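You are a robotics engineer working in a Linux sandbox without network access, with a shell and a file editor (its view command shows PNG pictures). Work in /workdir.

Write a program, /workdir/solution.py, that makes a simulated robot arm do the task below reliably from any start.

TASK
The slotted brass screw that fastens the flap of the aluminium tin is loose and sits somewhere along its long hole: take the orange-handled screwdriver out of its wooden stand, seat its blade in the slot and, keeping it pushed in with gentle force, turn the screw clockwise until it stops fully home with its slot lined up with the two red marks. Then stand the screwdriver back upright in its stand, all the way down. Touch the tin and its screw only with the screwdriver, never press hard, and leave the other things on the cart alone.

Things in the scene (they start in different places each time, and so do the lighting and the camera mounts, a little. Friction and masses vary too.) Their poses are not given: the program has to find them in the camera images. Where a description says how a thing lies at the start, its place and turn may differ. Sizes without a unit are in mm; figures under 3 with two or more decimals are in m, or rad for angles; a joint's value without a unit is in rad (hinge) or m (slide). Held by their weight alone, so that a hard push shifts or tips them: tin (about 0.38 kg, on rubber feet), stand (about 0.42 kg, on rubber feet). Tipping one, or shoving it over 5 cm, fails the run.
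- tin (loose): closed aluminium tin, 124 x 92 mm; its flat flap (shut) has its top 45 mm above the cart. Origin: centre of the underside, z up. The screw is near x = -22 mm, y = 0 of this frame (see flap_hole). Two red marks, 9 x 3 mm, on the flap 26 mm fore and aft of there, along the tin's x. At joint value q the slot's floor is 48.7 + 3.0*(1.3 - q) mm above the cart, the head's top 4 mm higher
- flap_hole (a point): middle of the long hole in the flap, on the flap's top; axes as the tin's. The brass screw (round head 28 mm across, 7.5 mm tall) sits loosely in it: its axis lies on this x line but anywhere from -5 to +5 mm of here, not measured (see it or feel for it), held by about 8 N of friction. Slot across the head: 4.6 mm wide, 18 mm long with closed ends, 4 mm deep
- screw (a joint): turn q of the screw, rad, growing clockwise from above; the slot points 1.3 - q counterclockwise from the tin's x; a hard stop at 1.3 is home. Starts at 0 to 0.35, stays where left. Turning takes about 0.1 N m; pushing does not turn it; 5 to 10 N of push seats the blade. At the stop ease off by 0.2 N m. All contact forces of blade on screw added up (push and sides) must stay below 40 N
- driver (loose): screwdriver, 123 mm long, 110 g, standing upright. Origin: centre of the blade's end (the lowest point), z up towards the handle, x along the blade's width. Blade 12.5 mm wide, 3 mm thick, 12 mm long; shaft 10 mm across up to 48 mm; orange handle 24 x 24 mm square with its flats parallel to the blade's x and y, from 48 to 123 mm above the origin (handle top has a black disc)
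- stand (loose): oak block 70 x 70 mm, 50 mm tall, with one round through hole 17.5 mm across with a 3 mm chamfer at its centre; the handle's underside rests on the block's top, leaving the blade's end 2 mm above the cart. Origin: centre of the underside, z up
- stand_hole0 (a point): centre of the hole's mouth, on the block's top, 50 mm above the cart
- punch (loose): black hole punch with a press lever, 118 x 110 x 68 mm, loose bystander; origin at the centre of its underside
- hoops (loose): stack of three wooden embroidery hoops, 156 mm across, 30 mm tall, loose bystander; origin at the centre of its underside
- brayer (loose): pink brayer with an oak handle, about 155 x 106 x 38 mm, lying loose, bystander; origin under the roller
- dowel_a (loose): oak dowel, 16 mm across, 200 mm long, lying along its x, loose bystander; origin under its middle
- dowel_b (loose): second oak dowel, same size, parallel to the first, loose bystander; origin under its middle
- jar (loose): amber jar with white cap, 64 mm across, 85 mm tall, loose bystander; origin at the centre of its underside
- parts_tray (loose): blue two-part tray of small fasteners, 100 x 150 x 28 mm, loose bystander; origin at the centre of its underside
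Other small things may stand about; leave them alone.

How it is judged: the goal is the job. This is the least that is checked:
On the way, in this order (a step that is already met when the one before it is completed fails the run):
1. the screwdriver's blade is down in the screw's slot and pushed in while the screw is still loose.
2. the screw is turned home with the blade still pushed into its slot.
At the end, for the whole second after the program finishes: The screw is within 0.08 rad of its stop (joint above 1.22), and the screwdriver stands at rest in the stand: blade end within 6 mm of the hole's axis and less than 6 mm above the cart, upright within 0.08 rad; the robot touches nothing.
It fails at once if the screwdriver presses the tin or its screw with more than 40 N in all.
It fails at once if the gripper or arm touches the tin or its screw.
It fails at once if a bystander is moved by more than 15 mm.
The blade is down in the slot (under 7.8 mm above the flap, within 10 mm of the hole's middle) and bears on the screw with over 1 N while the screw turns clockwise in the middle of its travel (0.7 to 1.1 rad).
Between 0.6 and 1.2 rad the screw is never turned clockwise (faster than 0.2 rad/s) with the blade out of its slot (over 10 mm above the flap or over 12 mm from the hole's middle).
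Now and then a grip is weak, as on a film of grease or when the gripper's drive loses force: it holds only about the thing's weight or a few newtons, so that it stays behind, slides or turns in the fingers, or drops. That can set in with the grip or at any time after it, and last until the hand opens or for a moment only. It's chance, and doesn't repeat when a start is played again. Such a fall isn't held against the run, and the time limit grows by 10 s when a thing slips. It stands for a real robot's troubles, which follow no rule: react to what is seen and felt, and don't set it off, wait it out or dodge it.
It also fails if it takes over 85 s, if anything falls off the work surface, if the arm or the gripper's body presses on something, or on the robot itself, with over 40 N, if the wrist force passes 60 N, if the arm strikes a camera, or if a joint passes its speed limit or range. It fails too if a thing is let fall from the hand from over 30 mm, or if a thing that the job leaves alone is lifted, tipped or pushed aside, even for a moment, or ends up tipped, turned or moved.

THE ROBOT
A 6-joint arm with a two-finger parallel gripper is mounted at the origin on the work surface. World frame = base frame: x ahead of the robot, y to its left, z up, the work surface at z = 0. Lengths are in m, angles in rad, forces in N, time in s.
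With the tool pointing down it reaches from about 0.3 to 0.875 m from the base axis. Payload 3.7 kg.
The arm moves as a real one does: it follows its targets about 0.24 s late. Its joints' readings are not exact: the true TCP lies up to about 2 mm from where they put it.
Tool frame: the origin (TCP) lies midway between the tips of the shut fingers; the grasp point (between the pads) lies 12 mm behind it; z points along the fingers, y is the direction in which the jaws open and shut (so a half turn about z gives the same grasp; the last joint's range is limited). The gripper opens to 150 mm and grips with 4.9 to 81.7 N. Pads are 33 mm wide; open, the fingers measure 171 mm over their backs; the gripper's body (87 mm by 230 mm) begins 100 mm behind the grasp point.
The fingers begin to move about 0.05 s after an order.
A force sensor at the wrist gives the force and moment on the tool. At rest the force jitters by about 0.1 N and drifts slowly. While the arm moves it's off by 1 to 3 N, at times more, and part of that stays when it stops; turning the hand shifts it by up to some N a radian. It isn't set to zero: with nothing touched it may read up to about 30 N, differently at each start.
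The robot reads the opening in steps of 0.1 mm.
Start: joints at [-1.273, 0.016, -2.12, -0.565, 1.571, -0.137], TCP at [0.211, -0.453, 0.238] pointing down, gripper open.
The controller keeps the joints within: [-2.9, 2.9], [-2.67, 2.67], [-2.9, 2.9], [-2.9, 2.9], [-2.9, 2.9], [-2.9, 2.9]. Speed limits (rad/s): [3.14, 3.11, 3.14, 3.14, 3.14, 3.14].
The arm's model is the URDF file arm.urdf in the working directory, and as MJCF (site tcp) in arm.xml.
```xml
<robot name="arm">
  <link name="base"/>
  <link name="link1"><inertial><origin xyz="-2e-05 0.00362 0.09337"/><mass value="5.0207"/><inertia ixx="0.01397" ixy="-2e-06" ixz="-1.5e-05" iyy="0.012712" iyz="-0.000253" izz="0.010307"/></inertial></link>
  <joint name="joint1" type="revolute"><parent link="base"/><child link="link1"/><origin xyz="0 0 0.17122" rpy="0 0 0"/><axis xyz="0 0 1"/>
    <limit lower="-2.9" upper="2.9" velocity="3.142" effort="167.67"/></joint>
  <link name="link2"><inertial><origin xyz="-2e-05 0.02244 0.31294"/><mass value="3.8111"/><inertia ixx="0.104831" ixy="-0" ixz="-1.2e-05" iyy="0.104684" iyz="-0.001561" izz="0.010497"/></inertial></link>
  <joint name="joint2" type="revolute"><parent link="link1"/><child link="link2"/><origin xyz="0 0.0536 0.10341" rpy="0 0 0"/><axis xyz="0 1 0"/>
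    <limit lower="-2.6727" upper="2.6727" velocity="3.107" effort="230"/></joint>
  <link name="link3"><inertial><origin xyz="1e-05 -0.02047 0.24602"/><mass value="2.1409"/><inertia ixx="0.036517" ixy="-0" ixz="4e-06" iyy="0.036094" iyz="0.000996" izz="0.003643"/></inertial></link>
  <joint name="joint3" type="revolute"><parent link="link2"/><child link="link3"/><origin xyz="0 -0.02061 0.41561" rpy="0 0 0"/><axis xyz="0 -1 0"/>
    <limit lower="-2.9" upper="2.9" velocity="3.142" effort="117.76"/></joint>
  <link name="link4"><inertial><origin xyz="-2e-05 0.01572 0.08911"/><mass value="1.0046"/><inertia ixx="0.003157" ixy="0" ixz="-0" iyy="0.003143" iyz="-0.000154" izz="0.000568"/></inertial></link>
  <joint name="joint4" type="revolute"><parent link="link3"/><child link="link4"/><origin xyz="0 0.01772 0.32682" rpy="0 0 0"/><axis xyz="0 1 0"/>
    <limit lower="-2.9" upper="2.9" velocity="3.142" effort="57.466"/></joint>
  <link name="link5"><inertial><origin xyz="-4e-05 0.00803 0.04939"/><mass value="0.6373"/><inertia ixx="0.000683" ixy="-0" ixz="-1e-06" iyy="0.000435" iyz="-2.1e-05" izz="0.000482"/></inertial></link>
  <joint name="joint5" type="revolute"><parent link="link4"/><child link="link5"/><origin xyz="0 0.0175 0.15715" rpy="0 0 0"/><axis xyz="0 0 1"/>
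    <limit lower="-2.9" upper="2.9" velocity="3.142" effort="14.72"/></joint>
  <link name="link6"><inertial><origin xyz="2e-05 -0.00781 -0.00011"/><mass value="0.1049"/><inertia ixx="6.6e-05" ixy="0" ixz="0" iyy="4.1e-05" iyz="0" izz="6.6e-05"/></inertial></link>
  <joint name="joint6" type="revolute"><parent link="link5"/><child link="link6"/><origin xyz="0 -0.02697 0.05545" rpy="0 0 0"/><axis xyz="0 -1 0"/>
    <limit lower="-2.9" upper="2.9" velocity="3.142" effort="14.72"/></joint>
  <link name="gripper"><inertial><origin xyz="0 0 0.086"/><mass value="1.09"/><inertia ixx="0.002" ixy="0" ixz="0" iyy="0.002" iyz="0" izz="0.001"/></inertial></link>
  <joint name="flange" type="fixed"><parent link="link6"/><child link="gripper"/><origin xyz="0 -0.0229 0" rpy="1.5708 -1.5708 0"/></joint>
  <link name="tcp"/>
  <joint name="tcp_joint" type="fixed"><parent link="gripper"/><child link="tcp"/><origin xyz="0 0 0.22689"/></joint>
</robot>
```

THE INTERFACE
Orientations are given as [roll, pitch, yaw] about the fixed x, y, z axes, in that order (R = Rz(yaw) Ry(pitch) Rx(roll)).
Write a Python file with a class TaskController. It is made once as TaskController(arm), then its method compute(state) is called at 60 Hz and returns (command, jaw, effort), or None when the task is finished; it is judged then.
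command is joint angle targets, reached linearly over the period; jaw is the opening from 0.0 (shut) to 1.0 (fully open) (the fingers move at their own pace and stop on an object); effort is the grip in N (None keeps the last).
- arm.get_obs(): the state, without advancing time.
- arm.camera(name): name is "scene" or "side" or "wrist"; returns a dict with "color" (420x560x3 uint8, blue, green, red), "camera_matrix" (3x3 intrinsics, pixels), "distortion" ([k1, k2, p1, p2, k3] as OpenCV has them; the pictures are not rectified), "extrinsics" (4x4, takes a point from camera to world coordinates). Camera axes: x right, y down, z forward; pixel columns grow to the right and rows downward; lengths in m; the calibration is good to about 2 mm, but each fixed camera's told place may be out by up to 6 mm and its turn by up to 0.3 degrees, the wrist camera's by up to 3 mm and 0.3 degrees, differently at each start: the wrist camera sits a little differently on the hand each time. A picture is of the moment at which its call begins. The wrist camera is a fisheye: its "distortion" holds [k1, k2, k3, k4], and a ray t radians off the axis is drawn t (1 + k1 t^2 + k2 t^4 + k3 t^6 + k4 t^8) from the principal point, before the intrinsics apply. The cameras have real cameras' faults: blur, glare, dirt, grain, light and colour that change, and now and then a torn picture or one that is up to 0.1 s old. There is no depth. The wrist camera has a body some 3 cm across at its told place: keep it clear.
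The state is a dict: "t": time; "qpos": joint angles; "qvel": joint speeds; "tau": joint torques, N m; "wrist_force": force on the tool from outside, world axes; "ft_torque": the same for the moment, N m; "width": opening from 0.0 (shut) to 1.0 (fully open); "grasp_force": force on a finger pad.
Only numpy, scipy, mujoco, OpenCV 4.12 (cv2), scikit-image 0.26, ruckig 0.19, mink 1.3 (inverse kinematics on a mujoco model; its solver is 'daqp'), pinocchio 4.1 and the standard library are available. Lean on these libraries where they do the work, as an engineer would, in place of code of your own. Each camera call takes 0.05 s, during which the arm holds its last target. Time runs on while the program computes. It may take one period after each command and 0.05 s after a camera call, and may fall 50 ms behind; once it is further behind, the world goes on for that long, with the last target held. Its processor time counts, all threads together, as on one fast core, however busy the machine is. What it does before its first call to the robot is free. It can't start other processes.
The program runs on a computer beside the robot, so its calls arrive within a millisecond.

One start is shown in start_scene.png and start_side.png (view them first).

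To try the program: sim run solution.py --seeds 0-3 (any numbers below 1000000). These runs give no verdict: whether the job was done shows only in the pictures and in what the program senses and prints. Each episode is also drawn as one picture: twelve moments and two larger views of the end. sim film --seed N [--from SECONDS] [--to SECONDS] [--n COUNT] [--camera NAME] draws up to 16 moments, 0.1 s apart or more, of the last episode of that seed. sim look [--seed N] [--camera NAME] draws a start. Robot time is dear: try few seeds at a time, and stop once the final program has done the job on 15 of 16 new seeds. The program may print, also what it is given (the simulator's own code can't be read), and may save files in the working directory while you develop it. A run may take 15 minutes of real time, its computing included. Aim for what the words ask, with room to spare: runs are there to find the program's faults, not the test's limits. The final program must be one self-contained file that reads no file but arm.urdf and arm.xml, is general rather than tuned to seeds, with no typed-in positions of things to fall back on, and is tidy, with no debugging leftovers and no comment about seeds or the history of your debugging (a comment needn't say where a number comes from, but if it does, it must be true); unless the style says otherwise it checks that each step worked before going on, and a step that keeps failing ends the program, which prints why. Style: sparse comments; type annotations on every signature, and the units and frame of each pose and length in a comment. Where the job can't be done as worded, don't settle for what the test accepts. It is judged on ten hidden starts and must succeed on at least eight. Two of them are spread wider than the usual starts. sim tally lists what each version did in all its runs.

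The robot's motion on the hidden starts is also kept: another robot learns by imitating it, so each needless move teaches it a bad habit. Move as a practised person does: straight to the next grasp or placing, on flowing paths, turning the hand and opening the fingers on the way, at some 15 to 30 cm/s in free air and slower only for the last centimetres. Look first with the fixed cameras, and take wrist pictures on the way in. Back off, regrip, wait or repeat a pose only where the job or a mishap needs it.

```bash
cd /workdir; ls -la; cat arm.xml; sim --help; nproc
```

View /workdir/start_scene.png

View /workdir/start_side.png

```text
total 608
drwxr-xr-x  3 agent agent   4096 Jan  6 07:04 .
drwxr-xr-x 23 root  root    4096 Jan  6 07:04 ..
-rw-r--r--  1 agent agent   3048 Jan  1  1970 arm.urdf
-rw-r--r--  1 agent agent   2086 Jan  1  1970 arm.xml
drwxr-xr-x  2 agent agent   4096 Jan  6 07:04 pics
-rw-r--r--  1 agent agent 365819 Jan  1  1970 start_scene.png
-rw-r--r--  1 agent agent 231364 Jan  1  1970 start_side.png
<mujoco model="arm">
  <compiler angle="radian" eulerseq="XYZ"/>
  <worldbody>
    <body name="link1" pos="0 0 0.17122" euler="0 0 0">
      <joint name="joint1" axis="0 0 1" range="-2.9 2.9" armature="4.4"/>
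      <inertial pos="-2e-05 0.00362 0.09337" mass="5.0207" fullinertia="0.01397 0.012712 0.010307 -2e-06 -1.5e-05 -0.000253"/>
      <body name="link2" pos="0 0.0536 0.10341" euler="0 0 0">
        <joint name="joint2" axis="0 1 0" range="-2.6727 2.6727" armature="7.33"/>
        <inertial pos="-2e-05 0.02244 0.31294" mass="3.8111" fullinertia="0.104831 0.104684 0.010497 -0 -1.2e-05 -0.001561"/>
        <body name="link3" pos="0 -0.02061 0.41561" euler="0 0 0">
          <joint name="joint3" axis="0 -1 0" range="-2.9 2.9" armature="2.55"/>
          <inertial pos="1e-05 -0.02047 0.24602" mass="2.1409" fullinertia="0.036517 0.036094 0.003643 -0 4e-06 0.000996"/>
          <body name="link4" pos="0 0.01772 0.32682" euler="0 0 0">
            <joint name="joint4" axis="0 1 0" range="-2.9 2.9" armature="0.389"/>
            <inertial pos="-2e-05 0.01572 0.08911" mass="1.0046" fullinertia="0.003157 0.003143 0.000568 0 -0 -0.000154"/>
            <body name="link5" pos="0 0.0175 0.15715" euler="0 0 0">
              <joint name="joint5" axis="0 0 1" range="-2.9 2.9" armature="0.141"/>
              <inertial pos="-4e-05 0.00803 0.04939" mass="0.6373" fullinertia="0.000683 0.000435 0.000482 -0 -1e-06 -2.1e-05"/>
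              <body name="link6" pos="0 -0.02697 0.05545" euler="0 0 0">
                <joint name="joint6" axis="0 -1 0" range="-2.9 2.9" armature="0.133"/>
                <inertial pos="2e-05 -0.00781 -0.00011" mass="0.1049" fullinertia="6.6e-05 4.1e-05 6.6e-05 0 0 0"/>
                <body name="gripper" pos="0 -0.0229 0" euler="1.5708 -1.5708 0">
                  <inertial pos="0 0 0.086" mass="1.09" diaginertia="0.002 0.002 0.001"/>
                  <site name="tcp" pos="0 0 0.22689"/>
                </body>
              </body>
            </body>
          </body>
        </body>
      </body>
    </body>
  </worldbody>
</mujoco>usage: sim [-h] {run,look,film,tally} ...

positional arguments:
  {run,look,film,tally}

options:
  -h, --help            show this help message and exit
4
```

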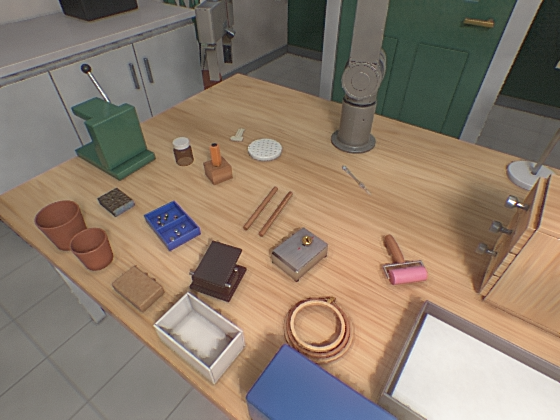

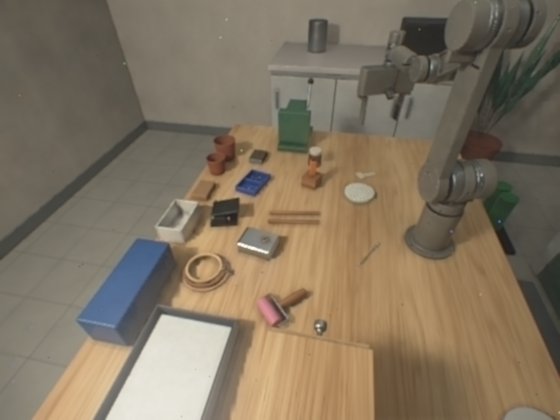

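```bash
cd /workdir; for c in run look film tally; do sim $c --help; done; ls pics; sim look --seed 1; sim look --seed 1 --camera wrist; python3 -c "import cv2,mujoco;print(mujoco.__version__)"; python3 --version; pip list 2>/dev/null
```

```text
usage: sim run [-h] [--seeds SEEDS] [--film] program

positional arguments:
  program

options:
  -h, --help     show this help message and exit
  --seeds SEEDS
  --film
usage: sim look [-h] [--seed SEED] [--camera CAMERA]

options:
  -h, --help       show this help message and exit
  --seed SEED
  --camera CAMERA
usage: sim film [-h] [--seed SEED] [--from START] [--to STOP] [--n N]
                [--camera CAMERA]

options:
  -h, --help       show this help message and exit
  --seed SEED
  --from START
  --to STOP
  --n N
  --camera CAMERA
usage: sim tally [-h] [program]

positional arguments:
  program

options:
  -h, --help  show this help message and exit
picture: /workdir/pics/look_1.png
picture: /workdir/pics/look_2.png
3.10.0
Python 3.13.15
```

View /workdir/pics/look_1.png

View /workdir/pics/look_2.png

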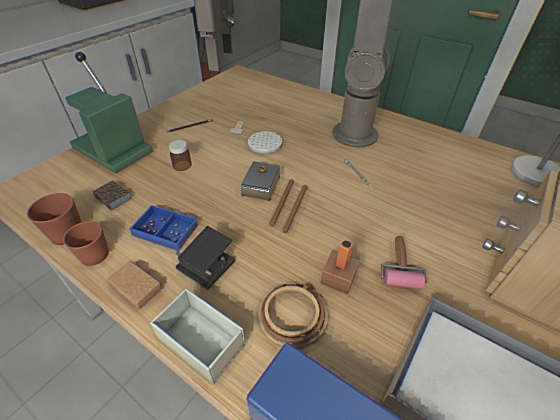

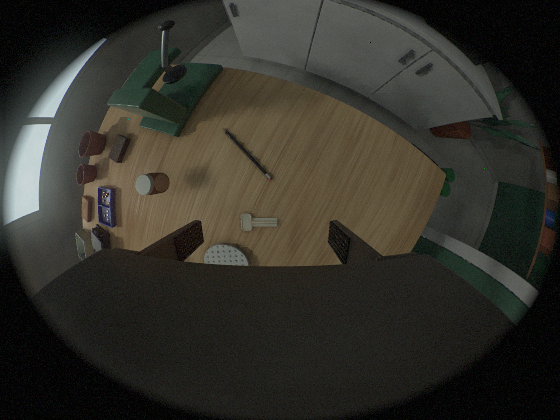

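```bash
cd /workdir; mkdir -p data dev; cat > dev/cap.py <<'E'
import pickle, time, os, numpy as np
class TaskController:
    def __init__(s, arm):
        s.arm=arm
        o=arm.get_obs()
        d={'obs':o}
        for c in ['scene','side','wrist']:
            d[c]=[arm.camera(c) for _ in range(2)]
        n=len([f for f in os.listdir('/workdir/data') if f.startswith('start')])
        pickle.dump(d,open('/workdir/data/start_%d.pkl'%time.time_ns(),'wb'))
        np.set_printoptions(precision=4,suppress=True,linewidth=150)
        print(o)
        for c in ['scene','side','wrist']:
            print(c,{k:v for k,v in d[c][0].items() if k!='color'})
    def compute(s,st): return None
E
time sim run dev/cap.py --seeds 0-1; ls data pics
```

```text
seed 0: ran (1.6 s)
  peaks (forces smoothed over 0.04 s; joint_speed as a share of its limit): {'wrist_N': 0.02, 'joint_speed': 0.0}
  printed:
    {'t': 0.0, 'qpos': array([-1.2728,  0.0164, -2.1196, -0.5643,  1.5708, -0.1368]), 'qvel': array([ 0.0008, -0.0004, -0.0012, -0.0004, -0.0007,  0.0003]), 'tau': array([  0.013 , -17.1779,  18.2326,  -4.782 ,   0.0008,   0.0063]), 'wrist_force': array([ 3.0957,  5.9071, -9.8917]), 'ft_torque': array([ 0.1864, -0.0106,  0.0532]), 'grasp_force': 0.0, 'width': 1.00018}
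    scene {'camera_matrix': array([[344.4087,   0.    , 277.54  ],
           [  0.    , 343.9537, 210.83  ],
           [  0.    ,   0.    ,   1.    ]]), 'distortion': array([-0.0497,  0.0598, -0.0006,  0.0012, -0.021 ]), 'extrinsics': array([[-0.6109,  0.5592, -0.5605,  1.0936],
           [ 0.7917,  0.4385, -0.4253,  0.4363],
           [ 0.008 , -0.7036, -0.7106,  0.7391],
           [ 0.    ,  0.    ,  0.    ,  1.    ]])}
    side {'camera_matrix': array([[305.9817,   0.    , 280.6783],
           [  0.    , 305.795 , 213.7933],
           [  0.    ,   0.    ,   1.    ]]), 'distortion': array([0., 0., 0., 0., 0.]), 'extrinsics': array([[-0.973 , -0.1617,  0.1647,  0.3794],
           [-0.2302,  0.6324, -0.7396,  0.858 ],
           [ 0.0154, -0.7575, -0.6526,  0.8046],
           [ 0.    ,  0.    ,  0.    ,  1.    ]])}
    wrist {'camera_matrix': array([[189.9567,   0.    , 280.2058],
           [  0.    , 169.0617, 212.4867],
           [  0.    ,   0.    ,   1.    ]]), 'distortion': array([-0.0148, -0.0311,  0.0097, -0.001 ]), 'extrinsics': array([[-0.9069, -0.4108, -0.0937,  0.2248],
           [-0.4214,  0.8843,  0.2011, -0.5262],
           [ 0.0002,  0.2218, -0.9751,  0.4455],
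           [ 0.    ,  0.    ,  0.    ,  1.    ]])}
seed 1: ran (1.6 s)
  peaks (forces smoothed over 0.04 s; joint_speed as a share of its limit): {'wrist_N': 0.02, 'joint_speed': 0.0}
  printed:
    {'t': 0.0, 'qpos': array([-1.2728,  0.0164, -2.1196, -0.5643,  1.5708, -0.1368]), 'qvel': array([-0.0001,  0.0002, -0.001 ,  0.    ,  0.0017,  0.0014]), 'tau': array([  0.0163, -17.1982,  18.2403,  -4.7797,   0.018 ,   0.0145]), 'wrist_force': array([ 0.8679, -5.6619, -2.5515]), 'ft_torque': array([0.0247, 0.0094, 0.005 ]), 'grasp_force': 0.0, 'width': 1.00018}
    scene {'camera_matrix': array([[344.4087,   0.    , 277.54  ],
           [  0.    , 343.9537, 210.83  ],
           [  0.    ,   0.    ,   1.    ]]), 'distortion': array([-0.0497,  0.0598, -0.0006,  0.0012, -0.021 ]), 'extrinsics': array([[-0.5794,  0.5703, -0.5823,  1.0963],
           [ 0.815 ,  0.411 , -0.4084,  0.4149],
           [ 0.0064, -0.7112, -0.7029,  0.7007],
           [ 0.    ,  0.    ,  0.    ,  1.    ]])}
    side {'camera_matrix': array([[305.9817,   0.    , 280.6783],
           [  0.    , 305.795 , 213.7933],
           [  0.    ,   0.    ,   1.    ]]), 'distortion': array([0., 0., 0., 0., 0.]), 'extrinsics': array([[-0.9798, -0.1189,  0.1605,  0.3789],
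           [-0.1991,  0.6475, -0.7356,  0.8723],
           [-0.0164, -0.7527, -0.6581,  0.819 ],
           [ 0.    ,  0.    ,  0.    ,  1.    ]])}
    wrist {'camera_matrix': array([[189.9567,   0.    , 280.2058],
           [  0.    , 169.0617, 212.4867],
           [  0.    ,   0.    ,   1.    ]]), 'distortion': array([-0.0148, -0.0311,  0.0097, -0.001 ]), 'extrinsics': array([[-0.9069, -0.4108, -0.0937,  0.2248],
           [-0.4214,  0.8843,  0.2011, -0.5262],
           [ 0.0002,  0.2218, -0.9751,  0.4455],
           [ 0.    ,  0.    ,  0.    ,  1.    ]])}
2 run
data:
start_1799219137673790522.pkl
start_1799219138397751609.pkl

pics:
look_1.png
look_2.png

real	0m4.211s
user	0m0.028s
sys	0m0.004s
```

```bash
cd /workdir; sim run dev/cap.py --seeds 2-23 | grep seed | head -30; cat > dev/m.py <<'E'
import pickle,glob,cv2,numpy as np
fs=sorted(glob.glob('data/start_*.pkl'))
for cam in ['scene','side']:
  for k in range(2):
    ims=[pickle.load(open(f,'rb'))[cam][0]['color'] for f in fs[k*12:k*12+12]]
    cv2.imwrite(f'pics/m_{cam}{k}.png',np.vstack([np.hstack(ims[i*3:i*3+3]) for i in range(4)]))
import mujoco
m=mujoco.MjModel.from_xml_path('arm.xml');d=mujoco.MjData(m)
D=pickle.load(open(fs[0],'rb'))
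d.qpos[:]=D['obs']['qpos'];mujoco.mj_kinematics(m,d)
T=np.eye(4);T[:3,:3]=d.site_xmat[0].reshape(3,3);T[:3,3]=d.site_xpos[0]
np.set_printoptions(precision=4,suppress=True)
print(T);print(np.linalg.inv(T)@D['wrist'][0]['extrinsics'])
E
python3 dev/m.py
```

```text
seed 2: ran (1.6 s)
seed 3: ran (1.6 s)
seed 4: ran (1.6 s)
seed 5: ran (1.6 s)
seed 6: ran (1.6 s)
seed 7: ran (1.6 s)
seed 8: ran (1.6 s)
seed 9: ran (1.6 s)
seed 10: ran (1.6 s)
seed 11: ran (1.6 s)
seed 12: ran (1.6 s)
seed 13: ran (1.6 s)
seed 14: ran (1.6 s)
seed 15: ran (1.6 s)
seed 16: ran (1.6 s)
seed 17: ran (1.6 s)
seed 18: ran (1.6 s)
seed 19: ran (1.6 s)
seed 20: ran (1.6 s)
seed 21: ran (1.6 s)
seed 22: ran (1.6 s)
seed 23: ran (1.6 s)
[[ 0.4212 -0.907  -0.0003  0.2106]
 [-0.907  -0.4212  0.0009 -0.4533]
 [-0.0009 -0.0001 -1.      0.2382]
 [ 0.      0.      0.      1.    ]]
[[ 0.0001 -0.9753 -0.2209  0.0719]
 [ 1.      0.0001  0.0004  0.0177]
 [-0.0004 -0.2209  0.9753 -0.2074]
 [ 0.      0.      0.      1.    ]]
```

View /workdir/pics/m_scene0.png

View /workdir/pics/m_scene1.png

View /workdir/pics/m_side0.png

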